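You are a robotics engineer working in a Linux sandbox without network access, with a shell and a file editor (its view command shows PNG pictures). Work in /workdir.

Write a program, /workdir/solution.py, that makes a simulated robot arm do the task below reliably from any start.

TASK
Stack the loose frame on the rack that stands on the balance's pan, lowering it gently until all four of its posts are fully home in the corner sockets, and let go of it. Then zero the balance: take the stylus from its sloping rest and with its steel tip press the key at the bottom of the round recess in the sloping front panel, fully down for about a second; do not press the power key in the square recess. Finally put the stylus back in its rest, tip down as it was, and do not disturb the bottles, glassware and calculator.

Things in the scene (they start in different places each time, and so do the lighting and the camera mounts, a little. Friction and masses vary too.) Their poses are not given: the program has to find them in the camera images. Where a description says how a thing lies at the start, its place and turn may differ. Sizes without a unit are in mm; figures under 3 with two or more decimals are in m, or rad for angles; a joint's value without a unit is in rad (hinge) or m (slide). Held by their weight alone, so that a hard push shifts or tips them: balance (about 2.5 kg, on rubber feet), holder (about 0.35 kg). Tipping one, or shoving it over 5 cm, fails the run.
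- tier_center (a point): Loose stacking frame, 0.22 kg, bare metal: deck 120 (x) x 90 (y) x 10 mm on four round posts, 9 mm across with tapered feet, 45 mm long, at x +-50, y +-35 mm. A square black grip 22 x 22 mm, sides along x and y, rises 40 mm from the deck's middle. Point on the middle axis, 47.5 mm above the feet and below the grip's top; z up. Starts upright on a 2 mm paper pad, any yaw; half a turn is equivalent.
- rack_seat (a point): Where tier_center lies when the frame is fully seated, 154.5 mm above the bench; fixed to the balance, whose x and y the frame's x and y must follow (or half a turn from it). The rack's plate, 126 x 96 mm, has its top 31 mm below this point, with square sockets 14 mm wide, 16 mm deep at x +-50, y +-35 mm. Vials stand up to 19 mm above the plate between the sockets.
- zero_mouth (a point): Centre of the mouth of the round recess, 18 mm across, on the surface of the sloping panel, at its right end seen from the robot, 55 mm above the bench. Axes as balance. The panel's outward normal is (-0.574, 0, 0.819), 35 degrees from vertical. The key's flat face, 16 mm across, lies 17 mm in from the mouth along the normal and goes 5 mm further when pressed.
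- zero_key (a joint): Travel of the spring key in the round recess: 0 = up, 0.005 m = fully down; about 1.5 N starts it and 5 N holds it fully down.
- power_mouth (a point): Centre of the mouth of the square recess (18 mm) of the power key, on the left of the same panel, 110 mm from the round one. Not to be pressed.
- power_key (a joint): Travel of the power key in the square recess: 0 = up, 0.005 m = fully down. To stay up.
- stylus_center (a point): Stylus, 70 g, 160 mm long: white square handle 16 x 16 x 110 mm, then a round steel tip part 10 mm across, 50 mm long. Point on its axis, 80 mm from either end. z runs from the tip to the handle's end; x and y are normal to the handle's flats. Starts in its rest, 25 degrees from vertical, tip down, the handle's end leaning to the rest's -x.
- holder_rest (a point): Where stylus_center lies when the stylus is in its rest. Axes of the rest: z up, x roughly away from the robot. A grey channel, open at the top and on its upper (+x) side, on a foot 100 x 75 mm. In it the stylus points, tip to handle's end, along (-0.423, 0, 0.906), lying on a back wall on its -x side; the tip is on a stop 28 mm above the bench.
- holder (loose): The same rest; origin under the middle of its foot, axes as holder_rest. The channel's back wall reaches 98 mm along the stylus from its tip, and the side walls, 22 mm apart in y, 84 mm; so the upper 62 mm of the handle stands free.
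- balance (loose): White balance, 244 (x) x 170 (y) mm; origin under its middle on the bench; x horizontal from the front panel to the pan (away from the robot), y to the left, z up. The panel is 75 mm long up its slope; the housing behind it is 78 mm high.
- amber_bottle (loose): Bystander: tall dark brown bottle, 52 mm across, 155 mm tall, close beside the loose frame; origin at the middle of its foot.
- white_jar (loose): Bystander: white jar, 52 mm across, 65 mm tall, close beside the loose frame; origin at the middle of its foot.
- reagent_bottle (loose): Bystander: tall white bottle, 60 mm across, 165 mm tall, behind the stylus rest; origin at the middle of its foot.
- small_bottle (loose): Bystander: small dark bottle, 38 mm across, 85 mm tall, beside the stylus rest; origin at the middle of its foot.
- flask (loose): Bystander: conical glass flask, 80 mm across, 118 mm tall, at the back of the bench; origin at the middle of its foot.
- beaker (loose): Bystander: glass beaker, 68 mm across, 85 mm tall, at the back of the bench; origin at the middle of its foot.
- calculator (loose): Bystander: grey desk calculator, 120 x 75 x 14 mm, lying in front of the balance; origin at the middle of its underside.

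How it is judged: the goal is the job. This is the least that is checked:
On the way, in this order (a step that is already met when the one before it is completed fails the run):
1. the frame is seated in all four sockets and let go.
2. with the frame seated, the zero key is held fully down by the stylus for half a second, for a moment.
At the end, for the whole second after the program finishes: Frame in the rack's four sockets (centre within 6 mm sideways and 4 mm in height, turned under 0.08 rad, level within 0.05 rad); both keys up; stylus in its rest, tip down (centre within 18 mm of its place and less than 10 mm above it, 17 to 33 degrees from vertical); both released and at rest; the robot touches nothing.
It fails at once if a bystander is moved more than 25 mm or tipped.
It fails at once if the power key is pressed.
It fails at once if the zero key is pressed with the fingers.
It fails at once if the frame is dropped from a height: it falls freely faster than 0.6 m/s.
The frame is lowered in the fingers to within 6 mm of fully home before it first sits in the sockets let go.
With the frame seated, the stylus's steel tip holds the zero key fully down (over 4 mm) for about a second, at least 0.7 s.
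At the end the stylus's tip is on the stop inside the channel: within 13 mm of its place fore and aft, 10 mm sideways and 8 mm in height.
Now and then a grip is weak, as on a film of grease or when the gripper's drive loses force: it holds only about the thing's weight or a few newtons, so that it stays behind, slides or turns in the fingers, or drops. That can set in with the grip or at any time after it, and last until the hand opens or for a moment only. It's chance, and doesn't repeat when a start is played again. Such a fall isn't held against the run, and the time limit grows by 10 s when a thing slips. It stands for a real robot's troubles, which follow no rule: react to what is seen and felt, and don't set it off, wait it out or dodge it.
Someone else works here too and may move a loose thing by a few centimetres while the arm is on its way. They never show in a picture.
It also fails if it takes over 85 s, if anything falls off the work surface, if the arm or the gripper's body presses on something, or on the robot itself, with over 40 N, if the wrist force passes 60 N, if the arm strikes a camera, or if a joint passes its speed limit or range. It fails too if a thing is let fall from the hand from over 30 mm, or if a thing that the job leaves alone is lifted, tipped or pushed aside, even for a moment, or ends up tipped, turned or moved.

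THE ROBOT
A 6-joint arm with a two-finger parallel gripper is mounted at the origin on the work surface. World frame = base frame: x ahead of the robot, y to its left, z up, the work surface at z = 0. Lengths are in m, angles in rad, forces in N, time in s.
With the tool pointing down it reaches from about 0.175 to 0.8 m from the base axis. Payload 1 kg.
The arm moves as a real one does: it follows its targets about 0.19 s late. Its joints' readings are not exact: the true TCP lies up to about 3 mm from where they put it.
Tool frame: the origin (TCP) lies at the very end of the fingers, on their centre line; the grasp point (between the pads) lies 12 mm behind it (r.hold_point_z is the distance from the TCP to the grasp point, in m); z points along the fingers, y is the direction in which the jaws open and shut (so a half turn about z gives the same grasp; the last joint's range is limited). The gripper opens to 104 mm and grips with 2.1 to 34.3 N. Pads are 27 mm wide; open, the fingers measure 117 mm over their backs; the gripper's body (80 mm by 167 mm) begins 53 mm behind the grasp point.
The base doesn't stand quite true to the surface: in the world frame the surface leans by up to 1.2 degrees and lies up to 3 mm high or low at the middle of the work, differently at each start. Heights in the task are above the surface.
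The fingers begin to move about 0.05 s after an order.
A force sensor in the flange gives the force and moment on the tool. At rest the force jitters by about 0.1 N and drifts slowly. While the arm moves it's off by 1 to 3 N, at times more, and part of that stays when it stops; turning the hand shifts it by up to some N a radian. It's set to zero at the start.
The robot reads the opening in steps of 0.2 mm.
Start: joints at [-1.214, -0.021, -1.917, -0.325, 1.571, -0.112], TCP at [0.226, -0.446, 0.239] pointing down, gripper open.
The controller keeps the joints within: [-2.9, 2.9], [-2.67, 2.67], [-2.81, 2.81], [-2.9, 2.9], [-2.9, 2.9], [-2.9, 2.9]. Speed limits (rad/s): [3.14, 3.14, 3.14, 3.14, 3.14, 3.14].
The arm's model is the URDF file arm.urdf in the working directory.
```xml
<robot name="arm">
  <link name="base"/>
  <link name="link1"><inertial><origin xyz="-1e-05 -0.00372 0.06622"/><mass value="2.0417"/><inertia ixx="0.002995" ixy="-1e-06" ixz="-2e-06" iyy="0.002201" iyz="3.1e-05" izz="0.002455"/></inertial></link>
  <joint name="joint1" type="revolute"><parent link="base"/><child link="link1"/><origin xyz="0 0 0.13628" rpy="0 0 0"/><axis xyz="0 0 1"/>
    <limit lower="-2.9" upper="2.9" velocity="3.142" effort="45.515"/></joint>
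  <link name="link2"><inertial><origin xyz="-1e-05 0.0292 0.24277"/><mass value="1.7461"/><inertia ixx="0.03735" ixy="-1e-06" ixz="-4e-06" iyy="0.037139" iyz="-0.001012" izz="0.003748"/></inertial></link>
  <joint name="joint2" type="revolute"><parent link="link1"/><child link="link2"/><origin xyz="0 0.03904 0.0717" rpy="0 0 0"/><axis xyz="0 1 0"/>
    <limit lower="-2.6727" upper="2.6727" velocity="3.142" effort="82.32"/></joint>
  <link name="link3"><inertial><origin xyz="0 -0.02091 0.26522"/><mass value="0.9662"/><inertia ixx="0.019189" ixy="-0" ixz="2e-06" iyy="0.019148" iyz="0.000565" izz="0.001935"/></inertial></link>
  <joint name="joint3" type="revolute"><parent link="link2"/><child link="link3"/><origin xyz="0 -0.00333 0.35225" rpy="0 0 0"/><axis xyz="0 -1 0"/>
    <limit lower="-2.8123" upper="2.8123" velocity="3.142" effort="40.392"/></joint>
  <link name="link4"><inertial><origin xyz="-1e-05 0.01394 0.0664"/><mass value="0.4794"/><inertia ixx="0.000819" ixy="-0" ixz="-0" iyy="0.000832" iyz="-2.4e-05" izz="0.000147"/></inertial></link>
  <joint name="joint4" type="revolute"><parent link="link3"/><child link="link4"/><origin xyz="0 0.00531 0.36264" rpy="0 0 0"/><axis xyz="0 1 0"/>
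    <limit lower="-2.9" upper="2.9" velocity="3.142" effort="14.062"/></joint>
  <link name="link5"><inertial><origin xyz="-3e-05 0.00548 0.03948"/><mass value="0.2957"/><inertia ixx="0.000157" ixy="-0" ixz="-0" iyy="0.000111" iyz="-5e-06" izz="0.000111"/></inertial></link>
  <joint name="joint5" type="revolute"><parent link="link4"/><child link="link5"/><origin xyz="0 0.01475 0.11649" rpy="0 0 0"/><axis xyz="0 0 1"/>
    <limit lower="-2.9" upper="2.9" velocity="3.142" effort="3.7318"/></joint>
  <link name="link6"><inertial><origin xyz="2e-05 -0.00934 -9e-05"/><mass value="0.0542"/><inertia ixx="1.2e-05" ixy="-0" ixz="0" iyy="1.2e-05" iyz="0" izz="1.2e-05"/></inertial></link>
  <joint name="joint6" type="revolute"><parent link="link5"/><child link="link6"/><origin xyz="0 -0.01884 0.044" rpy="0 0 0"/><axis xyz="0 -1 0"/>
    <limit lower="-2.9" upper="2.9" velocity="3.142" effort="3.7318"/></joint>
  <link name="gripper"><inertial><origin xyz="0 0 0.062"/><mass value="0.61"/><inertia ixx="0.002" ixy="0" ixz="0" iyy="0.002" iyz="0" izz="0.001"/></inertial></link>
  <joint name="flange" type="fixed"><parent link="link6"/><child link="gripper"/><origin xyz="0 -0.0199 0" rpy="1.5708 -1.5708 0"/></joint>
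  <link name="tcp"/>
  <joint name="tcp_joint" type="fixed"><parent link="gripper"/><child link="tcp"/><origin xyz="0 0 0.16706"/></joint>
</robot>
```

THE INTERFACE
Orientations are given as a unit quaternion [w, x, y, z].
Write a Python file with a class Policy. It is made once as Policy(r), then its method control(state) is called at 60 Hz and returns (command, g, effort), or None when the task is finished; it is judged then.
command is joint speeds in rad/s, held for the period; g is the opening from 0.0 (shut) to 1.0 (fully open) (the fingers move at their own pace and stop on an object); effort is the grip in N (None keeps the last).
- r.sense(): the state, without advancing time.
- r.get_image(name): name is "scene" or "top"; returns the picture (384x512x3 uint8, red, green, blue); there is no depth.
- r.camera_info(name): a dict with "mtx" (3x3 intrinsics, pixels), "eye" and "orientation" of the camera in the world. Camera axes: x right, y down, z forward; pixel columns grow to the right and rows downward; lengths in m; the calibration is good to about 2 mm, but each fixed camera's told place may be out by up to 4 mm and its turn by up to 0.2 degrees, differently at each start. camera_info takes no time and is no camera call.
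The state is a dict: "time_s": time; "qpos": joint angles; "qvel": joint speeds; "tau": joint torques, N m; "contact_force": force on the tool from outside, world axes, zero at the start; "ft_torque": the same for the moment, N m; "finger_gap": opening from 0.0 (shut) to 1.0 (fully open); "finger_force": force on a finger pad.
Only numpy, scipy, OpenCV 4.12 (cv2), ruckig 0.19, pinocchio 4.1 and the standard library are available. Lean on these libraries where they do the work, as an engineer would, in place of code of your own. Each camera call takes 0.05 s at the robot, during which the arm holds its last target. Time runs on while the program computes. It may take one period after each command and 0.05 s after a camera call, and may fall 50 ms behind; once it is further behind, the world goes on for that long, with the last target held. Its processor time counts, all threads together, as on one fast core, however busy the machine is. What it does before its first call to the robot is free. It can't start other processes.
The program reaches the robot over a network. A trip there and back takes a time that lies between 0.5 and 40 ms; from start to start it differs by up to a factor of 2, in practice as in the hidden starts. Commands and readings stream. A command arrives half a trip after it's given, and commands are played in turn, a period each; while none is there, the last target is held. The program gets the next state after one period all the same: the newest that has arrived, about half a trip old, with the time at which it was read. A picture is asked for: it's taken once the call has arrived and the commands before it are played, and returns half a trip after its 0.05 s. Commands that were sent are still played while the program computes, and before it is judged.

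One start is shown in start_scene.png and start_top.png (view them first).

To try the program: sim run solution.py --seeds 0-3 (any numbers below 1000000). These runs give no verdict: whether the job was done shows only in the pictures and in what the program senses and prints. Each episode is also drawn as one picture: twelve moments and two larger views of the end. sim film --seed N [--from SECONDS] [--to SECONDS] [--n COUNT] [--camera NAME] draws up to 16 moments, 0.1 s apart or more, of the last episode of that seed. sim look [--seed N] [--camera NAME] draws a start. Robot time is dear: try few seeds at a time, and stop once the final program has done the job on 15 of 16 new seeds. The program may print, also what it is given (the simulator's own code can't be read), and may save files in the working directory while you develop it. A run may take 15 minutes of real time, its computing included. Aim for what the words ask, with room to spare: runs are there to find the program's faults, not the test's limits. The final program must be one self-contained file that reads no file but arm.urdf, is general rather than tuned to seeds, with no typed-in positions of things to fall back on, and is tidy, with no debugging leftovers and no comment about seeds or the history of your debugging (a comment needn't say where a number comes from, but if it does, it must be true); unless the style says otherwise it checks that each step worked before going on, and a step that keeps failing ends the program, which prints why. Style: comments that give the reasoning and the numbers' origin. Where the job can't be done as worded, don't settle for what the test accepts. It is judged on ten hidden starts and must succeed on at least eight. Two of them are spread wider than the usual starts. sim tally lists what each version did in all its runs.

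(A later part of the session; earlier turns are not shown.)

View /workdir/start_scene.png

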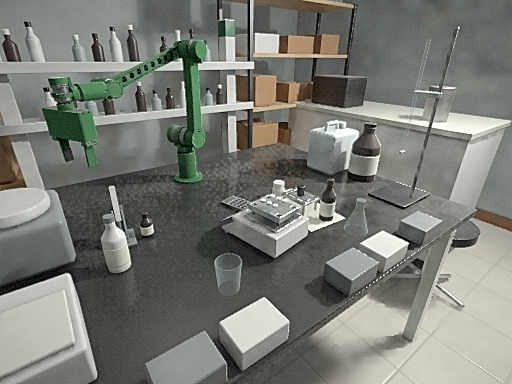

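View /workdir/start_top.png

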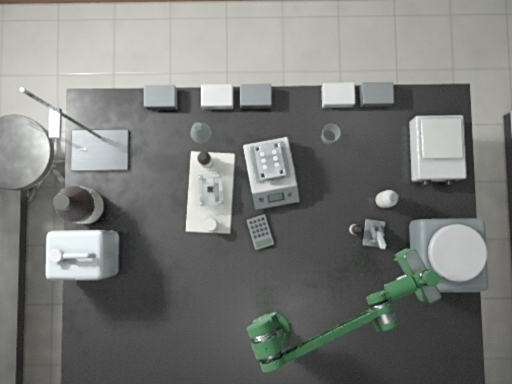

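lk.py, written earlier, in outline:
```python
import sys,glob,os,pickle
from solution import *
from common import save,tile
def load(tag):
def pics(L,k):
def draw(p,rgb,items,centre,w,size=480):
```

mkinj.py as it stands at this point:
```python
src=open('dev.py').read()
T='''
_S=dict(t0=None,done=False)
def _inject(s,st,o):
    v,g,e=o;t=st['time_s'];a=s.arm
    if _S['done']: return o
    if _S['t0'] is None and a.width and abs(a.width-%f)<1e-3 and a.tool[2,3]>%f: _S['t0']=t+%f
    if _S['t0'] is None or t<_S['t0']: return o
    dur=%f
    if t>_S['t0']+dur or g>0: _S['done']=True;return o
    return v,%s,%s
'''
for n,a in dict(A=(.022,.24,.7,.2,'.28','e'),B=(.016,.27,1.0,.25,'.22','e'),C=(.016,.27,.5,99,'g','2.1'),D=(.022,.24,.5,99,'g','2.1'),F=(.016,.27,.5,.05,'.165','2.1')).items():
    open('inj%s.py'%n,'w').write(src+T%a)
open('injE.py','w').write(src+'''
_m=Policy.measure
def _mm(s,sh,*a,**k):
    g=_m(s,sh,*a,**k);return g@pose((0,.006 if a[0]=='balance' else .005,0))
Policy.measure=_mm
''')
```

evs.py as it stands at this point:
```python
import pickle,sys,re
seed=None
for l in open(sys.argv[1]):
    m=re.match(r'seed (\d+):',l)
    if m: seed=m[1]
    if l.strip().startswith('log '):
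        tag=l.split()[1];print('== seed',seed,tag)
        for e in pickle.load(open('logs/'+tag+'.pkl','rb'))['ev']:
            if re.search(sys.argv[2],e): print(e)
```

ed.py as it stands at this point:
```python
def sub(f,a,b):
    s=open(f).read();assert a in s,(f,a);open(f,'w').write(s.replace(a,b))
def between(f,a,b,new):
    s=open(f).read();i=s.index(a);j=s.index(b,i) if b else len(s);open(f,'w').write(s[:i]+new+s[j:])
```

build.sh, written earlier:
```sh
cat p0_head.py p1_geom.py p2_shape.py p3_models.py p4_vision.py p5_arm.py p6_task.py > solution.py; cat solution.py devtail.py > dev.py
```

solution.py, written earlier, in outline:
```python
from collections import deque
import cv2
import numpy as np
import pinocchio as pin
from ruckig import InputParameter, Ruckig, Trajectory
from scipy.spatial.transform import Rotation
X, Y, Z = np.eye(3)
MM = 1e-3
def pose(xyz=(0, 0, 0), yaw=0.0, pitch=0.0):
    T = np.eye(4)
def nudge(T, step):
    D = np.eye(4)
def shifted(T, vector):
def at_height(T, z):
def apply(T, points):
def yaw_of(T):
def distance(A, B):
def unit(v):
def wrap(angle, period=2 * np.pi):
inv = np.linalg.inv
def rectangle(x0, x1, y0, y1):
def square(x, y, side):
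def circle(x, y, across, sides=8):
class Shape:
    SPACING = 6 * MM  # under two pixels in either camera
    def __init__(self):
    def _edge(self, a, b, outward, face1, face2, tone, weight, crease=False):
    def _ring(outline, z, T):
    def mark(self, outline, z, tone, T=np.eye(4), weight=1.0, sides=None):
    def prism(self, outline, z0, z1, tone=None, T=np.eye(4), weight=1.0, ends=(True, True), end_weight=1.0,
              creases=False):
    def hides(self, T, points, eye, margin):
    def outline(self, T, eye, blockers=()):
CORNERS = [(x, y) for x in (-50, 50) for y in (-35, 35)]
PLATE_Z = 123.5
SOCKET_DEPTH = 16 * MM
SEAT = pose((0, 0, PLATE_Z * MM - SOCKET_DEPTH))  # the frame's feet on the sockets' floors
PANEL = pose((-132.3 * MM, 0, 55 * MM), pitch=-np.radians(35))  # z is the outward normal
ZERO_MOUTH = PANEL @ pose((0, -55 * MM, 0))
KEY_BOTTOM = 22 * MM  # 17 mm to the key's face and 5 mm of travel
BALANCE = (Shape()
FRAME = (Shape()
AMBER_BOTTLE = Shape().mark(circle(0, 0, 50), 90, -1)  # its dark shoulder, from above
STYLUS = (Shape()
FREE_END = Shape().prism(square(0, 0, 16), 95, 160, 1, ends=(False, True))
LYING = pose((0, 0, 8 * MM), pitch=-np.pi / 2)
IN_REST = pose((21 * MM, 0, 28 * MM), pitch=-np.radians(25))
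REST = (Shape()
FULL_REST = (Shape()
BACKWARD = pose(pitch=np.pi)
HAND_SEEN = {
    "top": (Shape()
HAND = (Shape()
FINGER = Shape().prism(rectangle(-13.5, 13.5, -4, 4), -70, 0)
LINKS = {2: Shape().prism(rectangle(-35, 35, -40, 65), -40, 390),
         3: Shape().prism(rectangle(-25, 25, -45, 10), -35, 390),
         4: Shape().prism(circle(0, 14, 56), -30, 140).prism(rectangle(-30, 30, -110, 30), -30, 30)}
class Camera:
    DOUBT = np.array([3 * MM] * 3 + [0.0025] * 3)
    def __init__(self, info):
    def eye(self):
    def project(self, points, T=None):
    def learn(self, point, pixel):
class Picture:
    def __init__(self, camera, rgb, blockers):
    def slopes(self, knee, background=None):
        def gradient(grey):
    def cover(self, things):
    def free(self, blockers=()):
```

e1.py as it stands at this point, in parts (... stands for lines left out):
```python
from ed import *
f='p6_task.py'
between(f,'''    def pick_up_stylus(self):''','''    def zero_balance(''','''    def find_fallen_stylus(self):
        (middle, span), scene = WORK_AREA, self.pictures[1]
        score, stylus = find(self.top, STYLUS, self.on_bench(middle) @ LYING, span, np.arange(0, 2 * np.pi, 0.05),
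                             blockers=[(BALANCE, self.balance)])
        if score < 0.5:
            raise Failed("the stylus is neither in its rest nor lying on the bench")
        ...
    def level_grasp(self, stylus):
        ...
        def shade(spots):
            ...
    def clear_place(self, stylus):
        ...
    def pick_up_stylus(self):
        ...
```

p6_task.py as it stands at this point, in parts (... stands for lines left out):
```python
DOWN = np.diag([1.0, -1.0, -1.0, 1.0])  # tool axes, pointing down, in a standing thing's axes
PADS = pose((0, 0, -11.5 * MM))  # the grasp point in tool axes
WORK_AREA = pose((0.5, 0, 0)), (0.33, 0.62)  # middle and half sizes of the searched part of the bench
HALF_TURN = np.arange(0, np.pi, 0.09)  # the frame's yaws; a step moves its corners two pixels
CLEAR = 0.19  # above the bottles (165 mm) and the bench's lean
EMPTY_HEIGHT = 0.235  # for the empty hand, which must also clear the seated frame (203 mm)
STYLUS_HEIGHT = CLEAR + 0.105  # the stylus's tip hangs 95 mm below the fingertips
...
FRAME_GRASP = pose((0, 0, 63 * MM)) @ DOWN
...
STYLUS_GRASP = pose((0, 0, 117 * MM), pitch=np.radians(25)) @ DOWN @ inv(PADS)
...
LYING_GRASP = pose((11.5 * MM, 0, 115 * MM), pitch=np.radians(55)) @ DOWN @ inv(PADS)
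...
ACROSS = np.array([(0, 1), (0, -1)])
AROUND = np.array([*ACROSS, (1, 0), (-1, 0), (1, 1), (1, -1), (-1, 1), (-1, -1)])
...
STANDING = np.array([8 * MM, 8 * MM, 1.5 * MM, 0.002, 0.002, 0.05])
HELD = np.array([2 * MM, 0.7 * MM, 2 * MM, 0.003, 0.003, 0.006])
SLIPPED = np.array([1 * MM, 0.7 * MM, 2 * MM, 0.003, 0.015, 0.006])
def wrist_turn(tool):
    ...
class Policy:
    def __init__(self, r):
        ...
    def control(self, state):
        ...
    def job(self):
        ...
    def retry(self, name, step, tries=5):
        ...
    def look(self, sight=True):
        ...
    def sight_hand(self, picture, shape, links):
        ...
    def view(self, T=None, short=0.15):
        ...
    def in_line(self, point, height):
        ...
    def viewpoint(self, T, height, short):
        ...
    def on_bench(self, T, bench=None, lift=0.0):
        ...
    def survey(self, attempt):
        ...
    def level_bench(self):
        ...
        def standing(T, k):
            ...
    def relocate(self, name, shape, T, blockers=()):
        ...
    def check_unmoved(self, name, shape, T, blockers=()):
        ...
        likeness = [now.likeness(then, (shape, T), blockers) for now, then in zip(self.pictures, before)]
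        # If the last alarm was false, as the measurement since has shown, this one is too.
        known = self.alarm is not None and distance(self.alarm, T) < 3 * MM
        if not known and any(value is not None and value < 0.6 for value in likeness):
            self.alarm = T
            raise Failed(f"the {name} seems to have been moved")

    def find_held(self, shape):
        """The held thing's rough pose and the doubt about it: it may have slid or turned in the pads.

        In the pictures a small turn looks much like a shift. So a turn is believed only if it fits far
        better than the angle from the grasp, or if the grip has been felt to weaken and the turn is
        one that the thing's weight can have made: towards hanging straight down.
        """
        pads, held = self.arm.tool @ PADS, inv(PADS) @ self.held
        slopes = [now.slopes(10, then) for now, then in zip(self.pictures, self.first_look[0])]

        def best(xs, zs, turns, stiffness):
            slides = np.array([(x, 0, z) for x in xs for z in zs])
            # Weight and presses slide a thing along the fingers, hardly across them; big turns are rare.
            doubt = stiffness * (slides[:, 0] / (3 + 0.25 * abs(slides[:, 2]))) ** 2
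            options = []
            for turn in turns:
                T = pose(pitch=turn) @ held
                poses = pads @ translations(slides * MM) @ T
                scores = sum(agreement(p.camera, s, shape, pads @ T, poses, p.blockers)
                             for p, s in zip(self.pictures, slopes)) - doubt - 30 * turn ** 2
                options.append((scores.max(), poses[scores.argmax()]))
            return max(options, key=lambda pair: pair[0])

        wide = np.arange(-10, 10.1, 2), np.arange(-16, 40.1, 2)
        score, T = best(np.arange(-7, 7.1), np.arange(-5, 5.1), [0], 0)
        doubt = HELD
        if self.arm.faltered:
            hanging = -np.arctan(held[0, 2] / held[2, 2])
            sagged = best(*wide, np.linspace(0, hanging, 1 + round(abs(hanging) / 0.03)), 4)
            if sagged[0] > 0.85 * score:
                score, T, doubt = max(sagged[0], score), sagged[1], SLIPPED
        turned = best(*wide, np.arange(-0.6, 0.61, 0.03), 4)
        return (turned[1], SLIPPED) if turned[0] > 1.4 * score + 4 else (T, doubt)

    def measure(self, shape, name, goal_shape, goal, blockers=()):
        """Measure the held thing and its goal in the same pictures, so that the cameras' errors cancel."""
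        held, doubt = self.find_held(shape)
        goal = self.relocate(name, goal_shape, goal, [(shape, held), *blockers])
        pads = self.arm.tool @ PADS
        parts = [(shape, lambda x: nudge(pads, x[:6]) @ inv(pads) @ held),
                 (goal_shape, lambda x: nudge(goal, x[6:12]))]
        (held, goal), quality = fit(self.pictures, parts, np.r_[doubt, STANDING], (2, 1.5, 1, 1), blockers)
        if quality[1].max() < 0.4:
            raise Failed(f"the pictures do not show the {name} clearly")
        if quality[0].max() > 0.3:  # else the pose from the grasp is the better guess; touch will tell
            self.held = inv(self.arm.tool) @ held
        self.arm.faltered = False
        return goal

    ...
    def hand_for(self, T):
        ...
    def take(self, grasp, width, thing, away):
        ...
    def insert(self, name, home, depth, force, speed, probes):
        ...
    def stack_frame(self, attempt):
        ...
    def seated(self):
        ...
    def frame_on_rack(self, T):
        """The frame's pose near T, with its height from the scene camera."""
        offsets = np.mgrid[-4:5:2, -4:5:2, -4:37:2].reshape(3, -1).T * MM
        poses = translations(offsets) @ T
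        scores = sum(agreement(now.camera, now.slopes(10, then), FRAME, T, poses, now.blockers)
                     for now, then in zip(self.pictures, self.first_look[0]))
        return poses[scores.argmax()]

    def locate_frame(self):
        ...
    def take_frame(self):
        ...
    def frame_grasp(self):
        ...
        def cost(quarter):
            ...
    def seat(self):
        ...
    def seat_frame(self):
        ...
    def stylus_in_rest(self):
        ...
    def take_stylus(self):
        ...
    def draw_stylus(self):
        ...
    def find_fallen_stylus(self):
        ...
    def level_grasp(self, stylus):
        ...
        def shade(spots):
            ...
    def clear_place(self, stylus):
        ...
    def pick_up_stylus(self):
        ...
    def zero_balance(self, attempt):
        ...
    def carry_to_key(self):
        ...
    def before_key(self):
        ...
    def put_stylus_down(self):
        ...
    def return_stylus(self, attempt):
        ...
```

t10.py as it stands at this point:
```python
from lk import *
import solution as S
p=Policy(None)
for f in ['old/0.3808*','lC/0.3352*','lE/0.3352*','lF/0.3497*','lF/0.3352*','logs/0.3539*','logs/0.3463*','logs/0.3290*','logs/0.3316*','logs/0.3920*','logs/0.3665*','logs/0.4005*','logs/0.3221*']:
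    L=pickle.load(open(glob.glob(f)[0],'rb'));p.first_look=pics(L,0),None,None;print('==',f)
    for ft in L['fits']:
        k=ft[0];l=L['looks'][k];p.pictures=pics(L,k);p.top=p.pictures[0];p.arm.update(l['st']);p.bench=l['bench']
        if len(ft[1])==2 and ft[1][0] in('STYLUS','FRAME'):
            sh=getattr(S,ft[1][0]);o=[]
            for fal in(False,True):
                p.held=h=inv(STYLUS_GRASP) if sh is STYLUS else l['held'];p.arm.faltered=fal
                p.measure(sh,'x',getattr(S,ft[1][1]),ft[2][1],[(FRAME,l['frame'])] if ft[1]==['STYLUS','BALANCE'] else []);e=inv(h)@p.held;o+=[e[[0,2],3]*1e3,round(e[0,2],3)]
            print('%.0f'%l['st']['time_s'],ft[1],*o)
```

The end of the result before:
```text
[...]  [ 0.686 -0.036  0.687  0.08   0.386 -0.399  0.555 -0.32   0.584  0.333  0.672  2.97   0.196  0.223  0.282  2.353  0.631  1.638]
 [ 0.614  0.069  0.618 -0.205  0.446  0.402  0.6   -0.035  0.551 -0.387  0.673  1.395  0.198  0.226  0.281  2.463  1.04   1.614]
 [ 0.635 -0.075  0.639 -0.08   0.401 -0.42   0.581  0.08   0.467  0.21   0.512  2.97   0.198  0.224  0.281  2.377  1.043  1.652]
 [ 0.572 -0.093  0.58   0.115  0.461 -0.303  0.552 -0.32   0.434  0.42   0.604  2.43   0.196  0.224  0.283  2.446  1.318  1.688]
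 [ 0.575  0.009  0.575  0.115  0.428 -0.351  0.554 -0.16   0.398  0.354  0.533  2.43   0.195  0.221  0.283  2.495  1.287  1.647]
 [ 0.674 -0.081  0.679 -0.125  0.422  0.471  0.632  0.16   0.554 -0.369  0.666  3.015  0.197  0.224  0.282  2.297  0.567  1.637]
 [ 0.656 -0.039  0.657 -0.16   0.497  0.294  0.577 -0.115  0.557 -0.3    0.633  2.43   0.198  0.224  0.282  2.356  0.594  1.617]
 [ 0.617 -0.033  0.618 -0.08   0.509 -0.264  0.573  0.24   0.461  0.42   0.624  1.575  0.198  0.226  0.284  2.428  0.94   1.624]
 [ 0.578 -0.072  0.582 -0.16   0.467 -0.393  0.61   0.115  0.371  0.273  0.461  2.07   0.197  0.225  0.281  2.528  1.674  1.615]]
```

```bash
cd /workdir && cat > t14.py <<'E'
from lk import *
A.q=np.array([0.3,-0.021,-1.917,-0.325,1.571,-0.112])
for x in(.57,.54,.52,.5,.48,.46):
  for y,yaw in((0,0),(.1,-.3),(-.1,.3),(0,-.3)):
    B=pose((x,y,0),yaw);o=[]
    for d in(.07,.025,0,-.025):
        try:o.append(A.inverse(B@ZERO_MOUTH@pose((0,0,d))@STYLUS_GRASP)[2].round(2))
        except Failed:o.append(np.nan)
    p=Policy(None);p.cameras=dict(top=Camera(pickle.load(open(glob.glob('keep/*')[0],'rb'))['info']['top']))
    f=B@SEAT;f[:3,3]=p.in_line(apply(B,(-.26,0,.035)),CLEAR+.05)-.05*Z
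    try:o.append(A.inverse(f@FRAME_GRASP)[2].round(2))
    except Failed:o.append(np.nan)
    print(x,y,yaw,np.array(o))
E
python3 t14.py
```

```text
0.57 0 0 [-2.53 -2.55 -2.55 -2.54 -2.3 ]
0.57 0.1 -0.3 [-2.49 -2.52 -2.52 -2.52 -2.22]
0.57 -0.1 0.3 [-2.29 -2.31 -2.31 -2.31 -2.22]
0.57 0 -0.3 [-2.55 -2.57 -2.58 -2.57 -2.27]
0.54 0 0 [-2.58 -2.62 -2.62 -2.62 -2.34]
0.54 0.1 -0.3 [-2.54 -2.58 -2.59 -2.6  -2.26]
0.54 -0.1 0.3 [-2.34 -2.37 -2.38 -2.38 -2.26]
0.54 0 -0.3 [-2.6  -2.64 -2.65 -2.65 -2.31]
0.52 0 0 [-2.61 -2.66 -2.67 -2.67 -2.36]
0.52 0.1 -0.3 [-2.57 -2.62 -2.64 -2.65 -2.29]
0.52 -0.1 0.3 [-2.38 -2.41 -2.43 -2.43 -2.29]
0.52 0 -0.3 [-2.63 -2.68 -2.69 -2.7  -2.34]
0.5 0 0 [-2.63 -2.69 -2.71 -2.72 -2.38]
0.5 0.1 -0.3 [-2.6  -2.66 -2.68 -2.69 -2.31]
0.5 -0.1 0.3 [-2.41 -2.45 -2.47 -2.47 -2.31]
0.5 0 -0.3 [-2.65 -2.71 -2.74 -2.75 -2.36]
0.48 0 0 [-2.65 -2.72 -2.75 -2.76 -2.4 ]
0.48 0.1 -0.3 [-2.62 -2.69 -2.72 -2.73 -2.33]
0.48 -0.1 0.3 [-2.44 -2.49 -2.51 -2.52 -2.33]
0.48 0 -0.3 [-2.67 -2.74 -2.77   nan -2.38]
0.46 0 0 [-2.66 -2.75 -2.78   nan -2.41]
0.46 0.1 -0.3 [-2.64 -2.72 -2.75 -2.77 -2.35]
0.46 -0.1 0.3 [-2.46 -2.52 -2.54 -2.56 -2.35]
0.46 0 -0.3 [-2.68 -2.77   nan   nan -2.4 ]
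```

```bash
cd /workdir && cat >> mkinj.py <<'E'
for n,v in dict(G=(0,.02,0),H=(.016,.008,0)).items():
  open('inj%s.py'%n,'w').write(src+'''
_t=Policy.take;_seen=set()
def _tt(s,grasp,width,thing,away):
    if width not in _seen:
        _seen.add(width);d=grasp[:3,:3]@np.array(%r);grasp,thing=shifted(grasp,d),shifted(thing,d)
    yield from _t(s,grasp,width,thing,away)
Policy.take=_tt
'''%(v,))
E
python3 mkinj.py; rm -f logs/*; for vs in G:17 H:19 A:20 F:21; do v=${vs%:*}; sim run inj$v.py --seeds ${vs#*:} > o$v.txt 2>&1; cat o$v.txt; done
```

```text
seed 17: ran (48.91 s, 1.94 s of it while the program computed)
  peaks (forces smoothed over 0.04 s; joint_speed as a share of its limit): {'wrist_N': 10.65, 'joint_speed': 0.56}
  printed:
    Done: frame seated, balance zeroed, stylus in its rest.
    log 0.3665-0.0022
seed 17 drawn, picture: /workdir/pics/film_80_17.png
1 run
seed 19: ran (85.48 s, 2.58 s of it while the program computed)
  peaks (forces smoothed over 0.04 s; joint_speed as a share of its limit): {'wrist_N': 15.98, 'joint_speed': 0.44}
  printed:
    15.7 s, stacking the frame: the frame stopped 20 mm short
    39.2 s, zeroing the balance: the stylus's tip stopped 20 mm short
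    58.8 s, zeroing the balance: the stylus's tip stopped 22 mm short
    78.5 s, zeroing the balance: the stylus's tip stopped 22 mm short
    log 0.3468-0.0116
seed 19 drawn, picture: /workdir/pics/film_81_19.png
1 run
seed 20: ran (39.8 s, 1.9 s of it while the program computed)
  peaks (forces smoothed over 0.04 s; joint_speed as a share of its limit): {'wrist_N': 2.41, 'joint_speed': 0.5}; upsets: ['balance was moved 26 mm at 13.8 s']
  printed:
    10.1 s, stacking the frame: it slipped out of the fingers
    18.5 s, stacking the frame: the fingers closed to 0 mm, not 22 mm
    25.1 s, stacking the frame: the fingers closed to 0 mm, not 22 mm
    31.8 s, stacking the frame: the fingers closed to 0 mm, not 22 mm
    38.4 s, stacking the frame: the fingers closed to 0 mm, not 22 mm
    Stopped: stacking the frame failed 5 times, the last time because the fingers closed to 0 mm, not 22 mm
    log 0.34550.0568
seed 20 drawn, picture: /workdir/pics/film_82_20.png
1 run
seed 21: ran (47.53 s, 1.92 s of it while the program computed)
  peaks (forces smoothed over 0.04 s; joint_speed as a share of its limit): {'wrist_N': 7.63, 'joint_speed': 0.69}
  printed:
    Done: frame seated, balance zeroed, stylus in its rest.
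    log 0.40100.0493
seed 21 drawn, picture: /workdir/pics/film_83_21.png
1 run
```

```bash
cd /workdir && python3 evs.py oH.txt 'rough|held|short|< push|< grip' | cut -c1-170;python3 evs.py oG.txt 'rough|held|short|< grip|REST' | cut -c1-170; python3 evs.py oA.txt 'find|FRAME|< grip' | cut -c1-170
```

View /workdir/pics/film_82_20.png

```text
== seed 19 0.3468-0.0116
7.55 < grip None tool [  394.9   234.     62.9 -3129.8    -4.5  -160.6] F [-0.143   0.6626  1.8851] gap 21.7143 33.9995
10.96 rough [ 5. -0.  5.  0.  0.  0.] 
10.96 held [5.8 0.1 4.6 0.2 0.  0.4]
15.16 < push True tool [  572.6   -62.5   183.2 -3132.2    -9.3  -189.7] F [-0.9378  0.342   4.2956] gap 21.7143 34.0024
18.39 rough [ 7. -0. -1.  0.  0.  0.] 
18.39 held [ 7.7 -0.2 -1.4  0.1 -0.1  0. ]
24.72 < push True tool [  579.8   -64.    167.3 -3132.3    -9.1  -186.6] F [-0.5019  0.0062  4.0116] gap 21.7143 34.0035
24.72 short frame 1.8877
31.77 < grip None tool [  339.9  -288.5   117.2 -3133.2    -5.4   -45.8] F [ 0.2677 -0.2386 -0.1353] gap 15.8095 32.8912
35.73 rough [-2.8 -0.   3.5  0.   0.   0. ] 
35.73 held [-2.7 -0.2  4.2 -0.1 -0.  -0. ]
38.57 < push True tool [  367.1   -80.8   132.5 -3135.1  -181.5  -188.7] F [-4.188   1.058   5.6856] gap 15.8095 33.0812
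40.44 rough [ 0.8 -0.   1.8  0.   0.   0. ] 
40.44 held [ 0.1 -0.1  2.3 -0.1  0.1 -0.2]
43.08 < push True tool [  368.1   -75.1   132.5 -3134.4  -181.4  -192.2] F [-3.9391  0.7656  5.598 ] gap 15.8095 33.1297
45.25 < push True tool [  365.8   -86.    132.2 -3133.7  -181.   -194.2] F [-4.5772  1.1768  6.0351] gap 15.8095 33.2751
47.35 < push True tool [  371.5   -81.4   135.5 -3134.1  -181.3  -193.1] F [-3.4573  1.2717  5.8662] gap 15.8095 33.2327
49.48 < push True tool [  362.    -79.5   128.7 -3133.7  -180.2  -194. ] F [-4.9808  1.3084  6.1996] gap 15.8095 33.24
51.65 < push True tool [  372.5   -76.    135.6 -3134.1  -181.2  -192.9] F [-3.8324  0.6859  5.8111] gap 15.8095 33.2212
53.83 < push True tool [  370.5   -87.    135.4 -3133.7  -181.6  -194.3] F [-4.5431  0.624   6.5365] gap 15.8095 33.2981
56.02 < push True tool [  362.8   -73.9   128.6 -3133.9  -179.5  -192.6] F [-4.5918  1.2384  5.4502] gap 15.8095 33.1888
58.18 < push True tool [  361.4   -85.2   129.  -3133.7  -180.8  -194.4] F [-4.1539  1.5246  5.6065] gap 15.8095 33.2475
60.05 rough [-3.6 -0.  -0.5  0.   0.   0. ] 
60.05 held [-3.3 -0.  -0.4  0.  -0.  -0.1]
62.66 < push True tool [  370.5   -76.1   134.2 -3134.5  -181.8  -191.7] F [-4.6125  1.1483  6.0183] gap 15.8095 33.2558
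64.83 < push True tool [  368.2   -87.    133.9 -3133.8  -181.3  -193.4] F [-4.4875  1.1571  6.3535] gap 15.8095 33.2941
66.97 < push True tool [  374.1   -82.4   137.  -3134.2  -181.7  -192.3] F [-4.3284  1.0686  6.0518] gap 15.8095 33.2557
69.12 < push True tool [  364.1   -80.4   130.3 -3133.7  -179.7  -193.1] F [-4.6864  1.1071  6.0865] gap 15.8095 33.217
71.33 < push True tool [  374.9   -76.9   137.3 -3134.2  -181.4  -191.9] F [-4.3245  1.1365  6.1398] gap 15.8095 33.2425
73.51 < push True tool [  372.7   -87.9   137.  -3133.6  -181.1  -193.5] F [-4.3103  1.0671  5.6055] gap 15.8095 33.2704
75.71 < push True tool [  365.1   -74.9   130.3 -3134.   -179.7  -191.8] F [-4.2554  1.7736  5.5572] gap 15.8095 33.2091
77.88 < push True tool [  363.5   -86.    130.6 -3133.7  -180.5  -193.4] F [-3.7173  0.8967  5.3411] gap 15.8095 33.2271
79.71 rough [-7.2 -0.   1.1  0.   0.   0. ] 
79.71 held [-7.9  0.3  1.6  0.5  0.1  0.3]
== seed 17 0.3665-0.0022
0.38 fit BALANCE [635.9 -71.5  -0.4  12.6  -5.6 -57.7] q[0.95 0.83] FULL_REST [ 402.2 -417.9   -6.1   11.7   -7.3   77.3] q[0.84 0.61]
3.51 fit BALANCE [635.  -72.1  -1.8  12.1  -4.5 -57.5] q[0.95 0.81] FULL_REST [ 401.2 -418.6   -7.1   11.4   -6.1   77.1] q[0.85 0.61]
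7.59 < grip None tool [  462.9   190.3    65.7 -3126.5    -3.1  -167.1] F [-0.1147  0.0311  1.451 ] gap 21.9048 34.002
11.24 fit BALANCE [635.4 -72.3  -0.9  12.4  -5.2 -57.6] q[0.95 0.81] FULL_REST [ 401.6 -418.6   -6.5   11.6   -6.8   77. ] q[0.84 0.61]
11.24 rough [-1. -0.  2. -0. -0.  0.] 
11.24 held [-0.8  0.   1.9  0.1  0.1  0.1]
17.67 short frame -0.0068
20.83 fit REST [ 401.1 -417.5   -6.1   11.7   -6.7   63.6] q[0.85 0.47]
20.83 fit FULL_REST [ 400.8 -418.2   -6.4   12.    -7.2   77.4] q[0.86 0.6 ]
24.77 < grip None tool [  369.9  -444.3   115.3 -3131.9    -2.9    70.9] F [ 0.4711  0.1954 -0.2623] gap 15.8095 33.8696
28.88 rough [ 2.2 -0.   0.1 -0.   0.   0. ] 
28.88 held [1.6 0.2 0.3 0.4 0.1 0.3]
33.43 short stylus's tip 0.6026
37.47 rough [-0.5  0.   3.6  0.   0.   0. ] 
37.47 fit STYLUS [ 346.  -246.9  219.6   -0.2 -686.2 -619.5] q[0.71 0.81] REST [ 398.5 -439.7   -6.4   11.8   -6.5   48. ] q[0.85 0.44]
37.47 held [-0.1 -0.   3.6 -0.  -0.  -0.1]
44.60 short stylus 2.9008
47.52 fit REST [ 399.6 -439.7   -6.4   11.8   -6.4   42.7] q[0.83 0.44]
47.52 fit FULL_REST [ 399.4 -440.5   -6.5   12.1   -6.7   45.1] q[0.82 0.7 ]
== seed 20 0.34550.0568
0.38 find 0.7514 [683. -54.   0.   0.   0.  -0.] moved [183. -54.]
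0.38 find 0.582 [ 488. -411.    0.    0.    0. -160.] moved [ -12. -411.]
0.38 find 0.6329 [ 479.  186.    0.    0.   -0. 1260.] moved [-21. 186.]
3.38 find 0.6133 [ 479.   183.    -1.3  -12.3   11.6 1259.9] moved [ 0. -3.]
3.38 fit FRAME [ 478.9  181.4   -1.2  -12.4   11.5 1249. ] q[0.64]
7.46 < grip None tool [ 478.   183.7   62.  3128.1   11.7 1250.9] F [-0.0378 -0.1152  0.4879] gap 21.9048 33.9692
12.24 find 0.7089 [683.  -57.    1.9 -14.8  -8.2   0.1] moved [ 0. -3.]
12.24 find 0.3874 [ 377.   132.    -0.4  -14.8   -8.2 1890.1] moved [-123.  132.]
12.24 find 0.4201 [679.  -52.1 125.5 -14.8  -8.2   0.1] moved [-3.  3.]
14.45 find 0.4212 [685.1 -79.4 110.1 -14.1  -9.3  45.1] moved [  6. -27.]
14.45 fit FRAME [687.3 -80.3 110.5 -14.6  -8.5  55.4] q[0.43]
21.11 find 0.4226 [ 691.3  -77.2  110.4  -14.6   -8.5 3115.4] moved [0. 3.]
21.11 fit FRAME [ 688.6  -79.5  110.4   13.7    9.8 3107.7] q[0.45]
27.74 find 0.4112 [  692.5   -79.5   110.9    13.5    10.2 -3085.5] moved [0. 0.]
27.74 fit FRAME [  694.4   -79.4   110.9    14.6     8.6 -3064.8] q[0.45]
34.39 find 0.4216 [  689.4   -79.4   110.8    14.5     8.6 -3064.8] moved [-3.  0.]
34.39 fit FRAME [  687.7   -79.6   110.7    14.4     8.8 -3077. ] q[0.45]
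```

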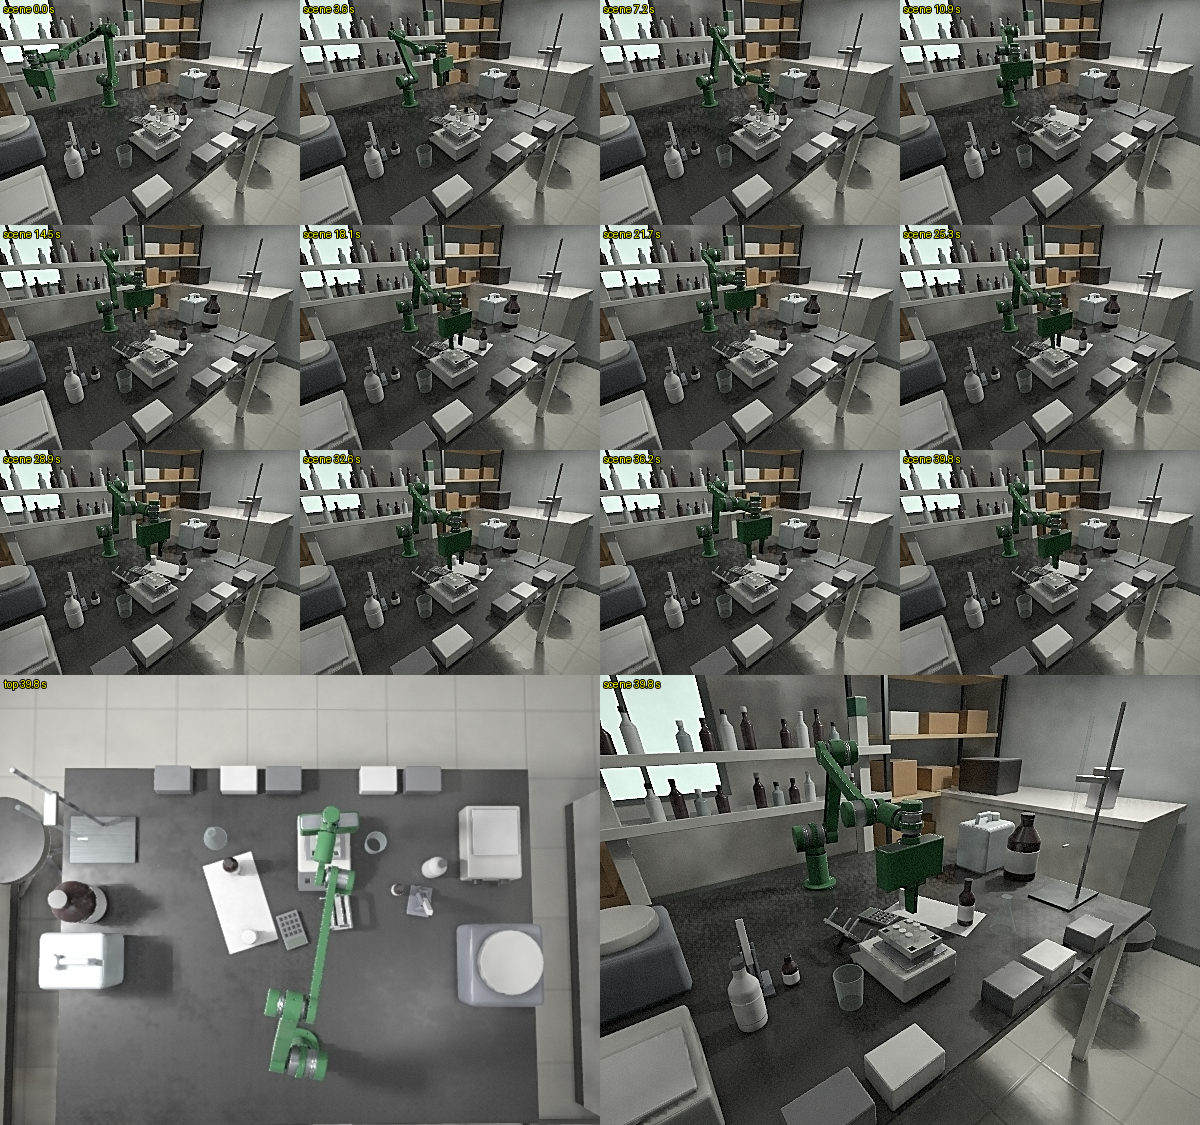

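```bash
cd /workdir && cat > t15.py <<'E'
from lk import *
import solution as S
p=Policy(None)
for f in ['logs/0.3468*','logs/0.3455*']+sorted(glob.glob('keep/*')):
    L=pickle.load(open(glob.glob(f)[0],'rb'));P0=pics(L,0);print('==',f,end=' ')
    for ft in L['fits']:
        k=ft[0];l=L['looks'][k];P=pics(L,k);sl=[a.slopes(10,b) for a,b in zip(P,P0)]
        if len(ft[1])==2 and ft[1][0] in('STYLUS','FRAME'):
            sh=getattr(S,ft[1][0]);pads=A.tool@PADS;held=inv(PADS)@l['held']
            g=np.array([(x,0,z) for x in np.arange(-20,21) for z in np.arange(-14,15)]);poses=pads@translations(g*MM)@held
            s=sum(agreement(q.camera,w,sh,pads@held,poses,q.blockers) for q,w in zip(P,sl));n=(abs(g[:,0])<=7)&(abs(g[:,2])<=5)
            print(ft[1][0][0],'%.0f/%.0f'%(s[n].max(),s.max()),g[s.argmax()][::2] if s.max()>s[n].max() else '',end=' | ')
        if ft[1]==['BALANCE'] or (ft[1]==['FRAME'] and ft[2][0][2,3]>.06):
            T=ft[2][0]@(SEAT if ft[1]==['BALANCE'] else np.eye(4));poses=translations(np.mgrid[-4:5:2,-4:5:2,-4:37:2].reshape(3,-1).T*MM)@T
            print('RACK',[round(float(agreement(q.camera,w,FRAME,T,poses,q.blockers).max())) for q,w in zip(P,sl)],'%.2f'%dark_grip(P[0],T),end=' | ')
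    print()
E
python3 t15.py
```

```text
== logs/0.3468* F 68/85 [-12  -3] | F 89/89  | RACK [90, 101] 0.18 | S 25/40 [-16   1] | S 29/29  | S 31/35 [-10   4] | S 37/37  | 
== logs/0.3455* RACK [65, -6] 0.03 | RACK [65, -13] 0.04 | RACK [66, -2] 0.02 | RACK [64, -7] 0.03 | 
== keep/0.3165-0.0231.pkl F 113/113  | RACK [85, 129] 0.18 | S 46/46  | S 61/61  | 
== keep/0.32210.0058.pkl F 95/95  | F 102/102  | RACK [87, 88] 0.18 | S 41/41  | S 53/53  | 
== keep/0.3243-0.0070.pkl F 78/78  | F 81/81  | RACK [65, 124] 0.18 | S 56/56  | S 71/75 [-2 -7] | 
== keep/0.32900.0207.pkl F 97/97  | RACK [62, 110] 0.18 | S 76/76  | S 73/73  | 
== keep/0.33160.0408.pkl F 124/124  | RACK [94, 91] 0.18 | S 67/67  | S 52/52  | 
== keep/0.3352-0.0084.pkl F 97/97  | RACK [75, 106] 0.18 | S 39/44 [-9 11] | S 103/103  | 
== keep/0.34550.0568.pkl F 79/79  | F 89/89  | RACK [116, 132] 0.18 | S 57/57  | S 54/54  | 
== keep/0.3463-0.0041.pkl F 92/92  | RACK [75, 93] 0.18 | S 58/58  | S 75/76 [ 1 -8] | 
== keep/0.3468-0.0116.pkl F 105/105  | RACK [89, 106] 0.18 | S 63/63  | S 61/61  | 
== keep/0.34970.0283.pkl F 79/79  | RACK [48, 108] 0.18 | S 42/42  | S 32/32  | S 87/87  | 
== keep/0.35390.0093.pkl F 84/84  | F 88/88  | RACK [75, 107] 0.18 | S 60/61 [-6  6] | S 61/61  | 
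== keep/0.35670.0155.pkl F 101/101  | RACK [85, 124] 0.18 | S 34/34  | S 55/55  | 
== keep/0.35960.0096.pkl F 104/104  | RACK [70, 109] 0.18 | S 49/49  | S 55/55  | 
== keep/0.3665-0.0022.pkl F 106/106  | RACK [87, 149] 0.18 | S 42/42  | S 56/56  | 
== keep/0.37020.0281.pkl F 103/103  | F 86/86  | RACK [79, 111] 0.18 | S 72/72  | S 75/75  | 
== keep/0.38080.0289.pkl F 103/103  | F 94/94  | RACK [95, 120] 0.18 | S 55/55  | S 45/46 [-4  7] | 
== keep/0.39200.0025.pkl F 97/97  | F 101/101  | RACK [76, 104] 0.18 | S 70/70  | S 50/50  | 
== keep/0.3982-0.0066.pkl F 87/87  | RACK [81, 115] 0.18 | S 58/58  | S 51/51  | 
== keep/0.4005-0.0048.pkl F 123/123  | RACK [92, 129] 0.18 | S 24/24  | S 57/57  | 
== keep/0.40100.0493.pkl F 95/95  | RACK [82, 104] 0.18 | S 63/63  | S 59/59  |
```

```bash
cd /workdir && cat > e1.py <<'E'
from ed import *
f='p6_task.py'
between(f,'''    def find_held(self, shape):''','''    def measure(''','''    def find_held(self, shape):
        """The held thing's rough pose and the doubt about it: it may have slid or turned in the pads.

        In the pictures a small turn looks much like a shift, so each way of sitting in the pads must
        fit better than the pose from the grasp by a factor that says how unlikely it is.
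        """
        pads, held = self.arm.tool @ PADS, inv(PADS) @ self.held
        slopes = [now.slopes(10, then) for now, then in zip(self.pictures, self.first_look[0])]

        def best(factor, slides, turns=(0,), slipped=False):
            xs, zs = slides.reshape(2, -1)
            shifts = translations(np.c_[xs, 0 * xs, zs] * MM)
            # Weight and presses slide a thing along the fingers, hardly across them; big turns are rare.
            cost = 4 * slipped * (xs / (3 + 0.25 * abs(zs))) ** 2
            options = []
            for turn in turns:
                T = pose(pitch=turn) @ held
                poses = pads @ shifts @ T
                scores = sum(agreement(p.camera, s, shape, pads @ T, poses, p.blockers)
                             for p, s in zip(self.pictures, slopes)) - cost - 30 * turn ** 2
                options.append((scores.max(), poses[scores.argmax()]))
            score, T = max(options, key=lambda pair: pair[0])
            return (score + 8) / factor, T, SLIPPED if slipped else HELD  # the 8 outweighs chance edges

        far = np.mgrid[-10:11:2, -16:41:2]
        ways = [best(1.0, np.mgrid[-7:8, -5:6]),  # as grasped, within the arm's and cameras' errors
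                best(1.2, np.mgrid[-20:21, -14:15]),  # grasped off centre
                best(1.4, far, np.arange(-20, 21) * 0.03, True)]  # knocked round
        if self.arm.faltered:  # sagged, at most until it hangs straight down from an upright hand
            hanging = -np.arctan(held[0, 2] / held[2, 2])
            ways.append(best(0.87, far, np.linspace(0, hanging, 1 + round(abs(hanging) / 0.03)), True))
        return max(ways, key=lambda way: way[0])[1:]

''')
sub(f,'''        scores = sum(agreement(now.camera, now.slopes(10, then), FRAME, T, poses, now.blockers)
                     for now, then in zip(self.pictures, self.first_look[0]))
        return poses[scores.argmax()]
''','''        top, scene = (agreement(now.camera, now.slopes(10, then), FRAME, T, poses, now.blockers)
                      for now, then in zip(self.pictures, self.first_look[0]))
        # From above the empty rack passes for the frame; from the side it scores about 0, the frame about 100.
        if scene.max() < 35:
            self.lost = True
            raise Failed("the frame is not on the rack")
        return poses[(top + scene).argmax()]
''')
sub(f,'''The frame's pose near T, with its height''','''The pose of the frame on the rack near T, with its height''')
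E
python3 e1.py && sh build.sh && sed -i "s#for f in \[.*\]:#for f in ['old/0.3808*','lC/0.3352*','lF/0.3497*','logs/0.3468*']+sorted(glob.glob('keep/*')):#; s/for fal in(False,True)/for fal in(False,True)/" t10.py && python3 t10.py
```

```text
== old/0.3808*
12 ['FRAME', 'BALANCE'] [-1.35 -0.68] 0.0 [-0.66 -0.48] 0.001
18 ['FRAME', 'BALANCE'] [ 0.84 -0.15] 0.0 [-0.19 -0.11] 0.004
41 ['STYLUS', 'BALANCE'] [ 0.22 -0.75] -0.0 [ 0.47 -0.15] -0.003
49 ['STYLUS', 'BALANCE'] [-1.89  7.58] -0.0 [-0.41  9.22] 0.001
57 ['STYLUS', 'REST'] [-4.11  8.37] -0.0 [-15.96  12.52] 0.145
== lC/0.3352*
11 ['FRAME', 'BALANCE'] [-0.24  0.84] -0.0 [-0.03  0.48] -0.001
29 ['STYLUS', 'BALANCE'] [-2.02 -4.8 ] 0.0 [-2.72 -5.19] 0.001
32 ['STYLUS', 'REST'] [-2.9  -0.68] -0.0 [-1.05 -1.17] 0.003
51 ['STYLUS', 'BALANCE'] [-8.91 -1.79] 0.0 [-14.3   -2.36] 0.09
55 ['STYLUS', 'BALANCE'] [-8.86 -1.64] 0.0 [-15.81  -2.29] 0.12
64 ['STYLUS', 'REST'] [-7.98  1.29] 0.0 [-19.11   2.7 ] 0.17
== lF/0.3497*
11 ['FRAME', 'BALANCE'] [-4.07 -1.16] 0.0 [-4.2 -1.6] 0.006
28 ['STYLUS', 'BALANCE'] [-11.57 -25.98] -0.095 [-19.08 -25.93] 0.026
32 ['STYLUS', 'BALANCE'] [-29.17 -28.91] 0.061 [-28.98 -28.94] 0.059
41 ['STYLUS', 'REST'] [-33.5  -25.46] 0.145 [-33.1  -25.47] 0.142
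== logs/0.3468*
11 ['FRAME', 'BALANCE'] [13.14  2.24] -0.0 [2.13 5.13] 0.001
18 ['FRAME', 'BALANCE'] [ 7.78 -1.47] -0.0 [ 7.78 -1.47] -0.0
36 ['STYLUS', 'BALANCE'] [-14.73   6.51] -0.0 [-26.35   6.67] 0.203
40 ['STYLUS', 'BALANCE'] [-3.33  6.34] 0.0 [-4.7   6.08] 0.061
60 ['STYLUS', 'BALANCE'] [-5.52  5.36] -0.0 [-26.76   9.18] 0.232
80 ['STYLUS', 'BALANCE'] [-6.37  5.19] 0.0 [-6.37  5.19] 0.0
== keep/0.3165-0.0231.pkl
11 ['FRAME', 'BALANCE'] [-1.68 -1.28] 0.0 [-2.   -1.02] 0.002
29 ['STYLUS', 'BALANCE'] [1.39 3.53] -0.0 [-0.74  3.5 ] 0.024
37 ['STYLUS', 'REST'] [0.1  0.09] 0.0 [-2.07  0.15] 0.022
== keep/0.32210.0058.pkl
11 ['FRAME', 'BALANCE'] [-2.08 -2.61] 0.0 [-2.32 -2.99] 0.004
15 ['FRAME', 'BALANCE'] [-0.59  2.22] 0.0 [-0.15  1.89] 0.001
33 ['STYLUS', 'BALANCE'] [ 0.68 -1.3 ] -0.0 [ 0.01 -1.61] -0.004
41 ['STYLUS', 'REST'] [-1.83 -1.29] 0.0 [-1.42 -1.52] 0.003
== keep/0.3243-0.0070.pkl
12 ['FRAME', 'BALANCE'] [ 0.59 -1.92] -0.0 [ 0.33 -1.9 ] -0.001
20 ['FRAME', 'BALANCE'] [-0.93  0.65] -0.0 [-0.09  0.29] -0.0
38 ['STYLUS', 'BALANCE'] [ 1.55 -1.02] 0.0 [ 0.09 -1.79] -0.005
47 ['STYLUS', 'REST'] [2.71 4.68] -0.0 [2.74 5.24] -0.001
== keep/0.32900.0207.pkl
12 ['FRAME', 'BALANCE'] [1.17 3.05] 0.0 [1.51 3.1 ] 0.001
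29 ['STYLUS', 'BALANCE'] [-0.93  0.01] -0.0 [-2.71  0.31] 0.026
37 ['STYLUS', 'REST'] [1.53 2.16] 0.0 [-0.3   2.34] 0.03
== keep/0.33160.0408.pkl
11 ['FRAME', 'BALANCE'] [ 0.49 -1.12] 0.0 [ 0.01 -1.48] 0.003
29 ['STYLUS', 'BALANCE'] [-4.24 -0.11] -0.0 [-5.85 -0.59] 0.028
37 ['STYLUS', 'REST'] [-6.61 -0.35] -0.0 [-4.93 -0.22] 0.001
== keep/0.3352-0.0084.pkl
11 ['FRAME', 'BALANCE'] [-0.41  0.88] -0.0 [-0.21  1.18] 0.0
29 ['STYLUS', 'BALANCE'] [-13.74 -28.74] 0.002 [-13.74 -28.74] 0.002
38 ['STYLUS', 'REST'] [-0.97 -5.35] -0.0 [-12.83 -23.44] -0.001
== keep/0.34550.0568.pkl
11 ['FRAME', 'BALANCE'] [5.71 2.31] -0.0 [4.77 1.95] -0.004
15 ['FRAME', 'BALANCE'] [-0.72 -0.83] -0.0 [-0.16 -0.51] -0.0
32 ['STYLUS', 'BALANCE'] [1.52 0.62] 0.0 [1.91 0.96] 0.003
41 ['STYLUS', 'REST'] [-1.03  2.26] -0.0 [-1.75  2.39] 0.026
== keep/0.3463-0.0041.pkl
11 ['FRAME', 'BALANCE'] [0.95 0.07] -0.0 [0.48 0.12] -0.003
28 ['STYLUS', 'BALANCE'] [-3.59 -2.67] 0.0 [-3.57 -2.7 ] 0.001
37 ['STYLUS', 'REST'] [-2.33  0.2 ] -0.0 [-1.79  3.58] 0.03
== keep/0.3468-0.0116.pkl
12 ['FRAME', 'BALANCE'] [-1.3  3.1] -0.0 [-1.33  3.17] -0.005
29 ['STYLUS', 'BALANCE'] [ 0.26 -0.17] -0.0 [ 0.24 -0.12] -0.001
38 ['STYLUS', 'REST'] [2.97 4.62] -0.0 [-0.9   3.46] 0.025
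== keep/0.34970.0283.pkl
11 ['FRAME', 'BALANCE'] [-4.07 -1.16] 0.0 [-4.2 -1.6] 0.006
28 ['STYLUS', 'BALANCE'] [-11.57 -25.98] -0.095 [-19.08 -25.93] 0.026
32 ['STYLUS', 'BALANCE'] [-29.17 -28.91] 0.061 [-28.98 -28.94] 0.059
41 ['STYLUS', 'REST'] [-33.5  -25.46] 0.145 [-33.1  -25.47] 0.142
== keep/0.35390.0093.pkl
12 ['FRAME', 'BALANCE'] [2.59 0.19] 0.0 [2.05 0.18] 0.001
17 ['FRAME', 'BALANCE'] [0.8  0.32] -0.0 [ 0.51 -0.11] -0.005
35 ['STYLUS', 'BALANCE'] [-6.99 -2.58] -0.0 [-10.41  -2.88] 0.059
44 ['STYLUS', 'REST'] [-6.87 -2.63] 0.0 [-8.01 -2.82] 0.034
== keep/0.35670.0155.pkl
11 ['FRAME', 'BALANCE'] [2.76 1.42] 0.0 [2.28 1.45] 0.001
29 ['STYLUS', 'BALANCE'] [-1.06  0.51] -0.0 [-2.64  0.17] 0.025
38 ['STYLUS', 'REST'] [1.43 4.43] -0.0 [0.55 4.33] -0.004
== keep/0.35960.0096.pkl
11 ['FRAME', 'BALANCE'] [-1.91  3.19] 0.0 [-2.    3.19] 0.001
28 ['STYLUS', 'BALANCE'] [ 1.46 -1.46] 0.0 [ 0.86 -2.05] 0.001
36 ['STYLUS', 'REST'] [-1.84 -3.07] -0.0 [-1.58 -3.87] -0.002
== keep/0.3665-0.0022.pkl
12 ['FRAME', 'BALANCE'] [0.29 2.61] 0.0 [-0.11  2.92] 0.001
30 ['STYLUS', 'BALANCE'] [2.1  0.58] 0.0 [2.12 0.48] 0.002
38 ['STYLUS', 'REST'] [2.28 3.76] 0.0 [2.37 4.42] -0.0
== keep/0.37020.0281.pkl
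12 ['FRAME', 'BALANCE'] [-0.82  0.81] 0.0 [-0.47  0.39] 0.004
20 ['FRAME', 'BALANCE'] [ 1.64 -0.28] 0.0 [ 1.93 -0.34] 0.001
37 ['STYLUS', 'BALANCE'] [0.26 0.47] 0.0 [-0.01  0.03] 0.0
46 ['STYLUS', 'REST'] [2.08 4.  ] 0.0 [-0.05  2.95] 0.031
== keep/0.38080.0289.pkl
13 ['FRAME', 'BALANCE'] [-1.8   3.09] -0.0 [-1.89  3.49] -0.003
20 ['FRAME', 'BALANCE'] [0.33 0.06] -0.0 [1.29 0.01] 0.002
37 ['STYLUS', 'BALANCE'] [0.48 0.32] -0.0 [0.65 0.83] -0.001
46 ['STYLUS', 'REST'] [0.66 3.99] -0.0 [-0.88  4.32] 0.027
== keep/0.39200.0025.pkl
10 ['FRAME', 'BALANCE'] [-0.4  -0.57] -0.0 [-0.14 -0.25] -0.001
15 ['FRAME', 'BALANCE'] [0.11 1.25] 0.0 [0.2  1.24] 0.0
34 ['STYLUS', 'BALANCE'] [0.99 1.25] 0.0 [0.48 1.37] 0.001
43 ['STYLUS', 'REST'] [2.05 0.56] 0.0 [1.99 0.52] 0.003
== keep/0.3982-0.0066.pkl
11 ['FRAME', 'BALANCE'] [-2.44  1.68] -0.0 [-2.16  1.68] -0.001
28 ['STYLUS', 'BALANCE'] [0.79 1.66] -0.0 [0.79 1.65] -0.0
37 ['STYLUS', 'REST'] [-0.6  -1.41] 0.0 [-0.34 -0.8 ] 0.0
== keep/0.4005-0.0048.pkl
12 ['FRAME', 'BALANCE'] [0.46 1.53] -0.0 [0.25 1.89] -0.0
30 ['STYLUS', 'BALANCE'] [0.91 0.74] 0.0 [-2.05  2.55] 0.029
38 ['STYLUS', 'REST'] [-0.66  2.65] -0.0 [-0.61  5.27] 0.028
== keep/0.40100.0493.pkl
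11 ['FRAME', 'BALANCE'] [0.07 1.57] -0.0 [0.07 1.99] -0.0
29 ['STYLUS', 'BALANCE'] [ 0.23 -0.8 ] 0.0 [-0.57 -1.33] -0.0
37 ['STYLUS', 'REST'] [-2.84 -0.15] -0.0 [-1.24  1.74] -0.0
```

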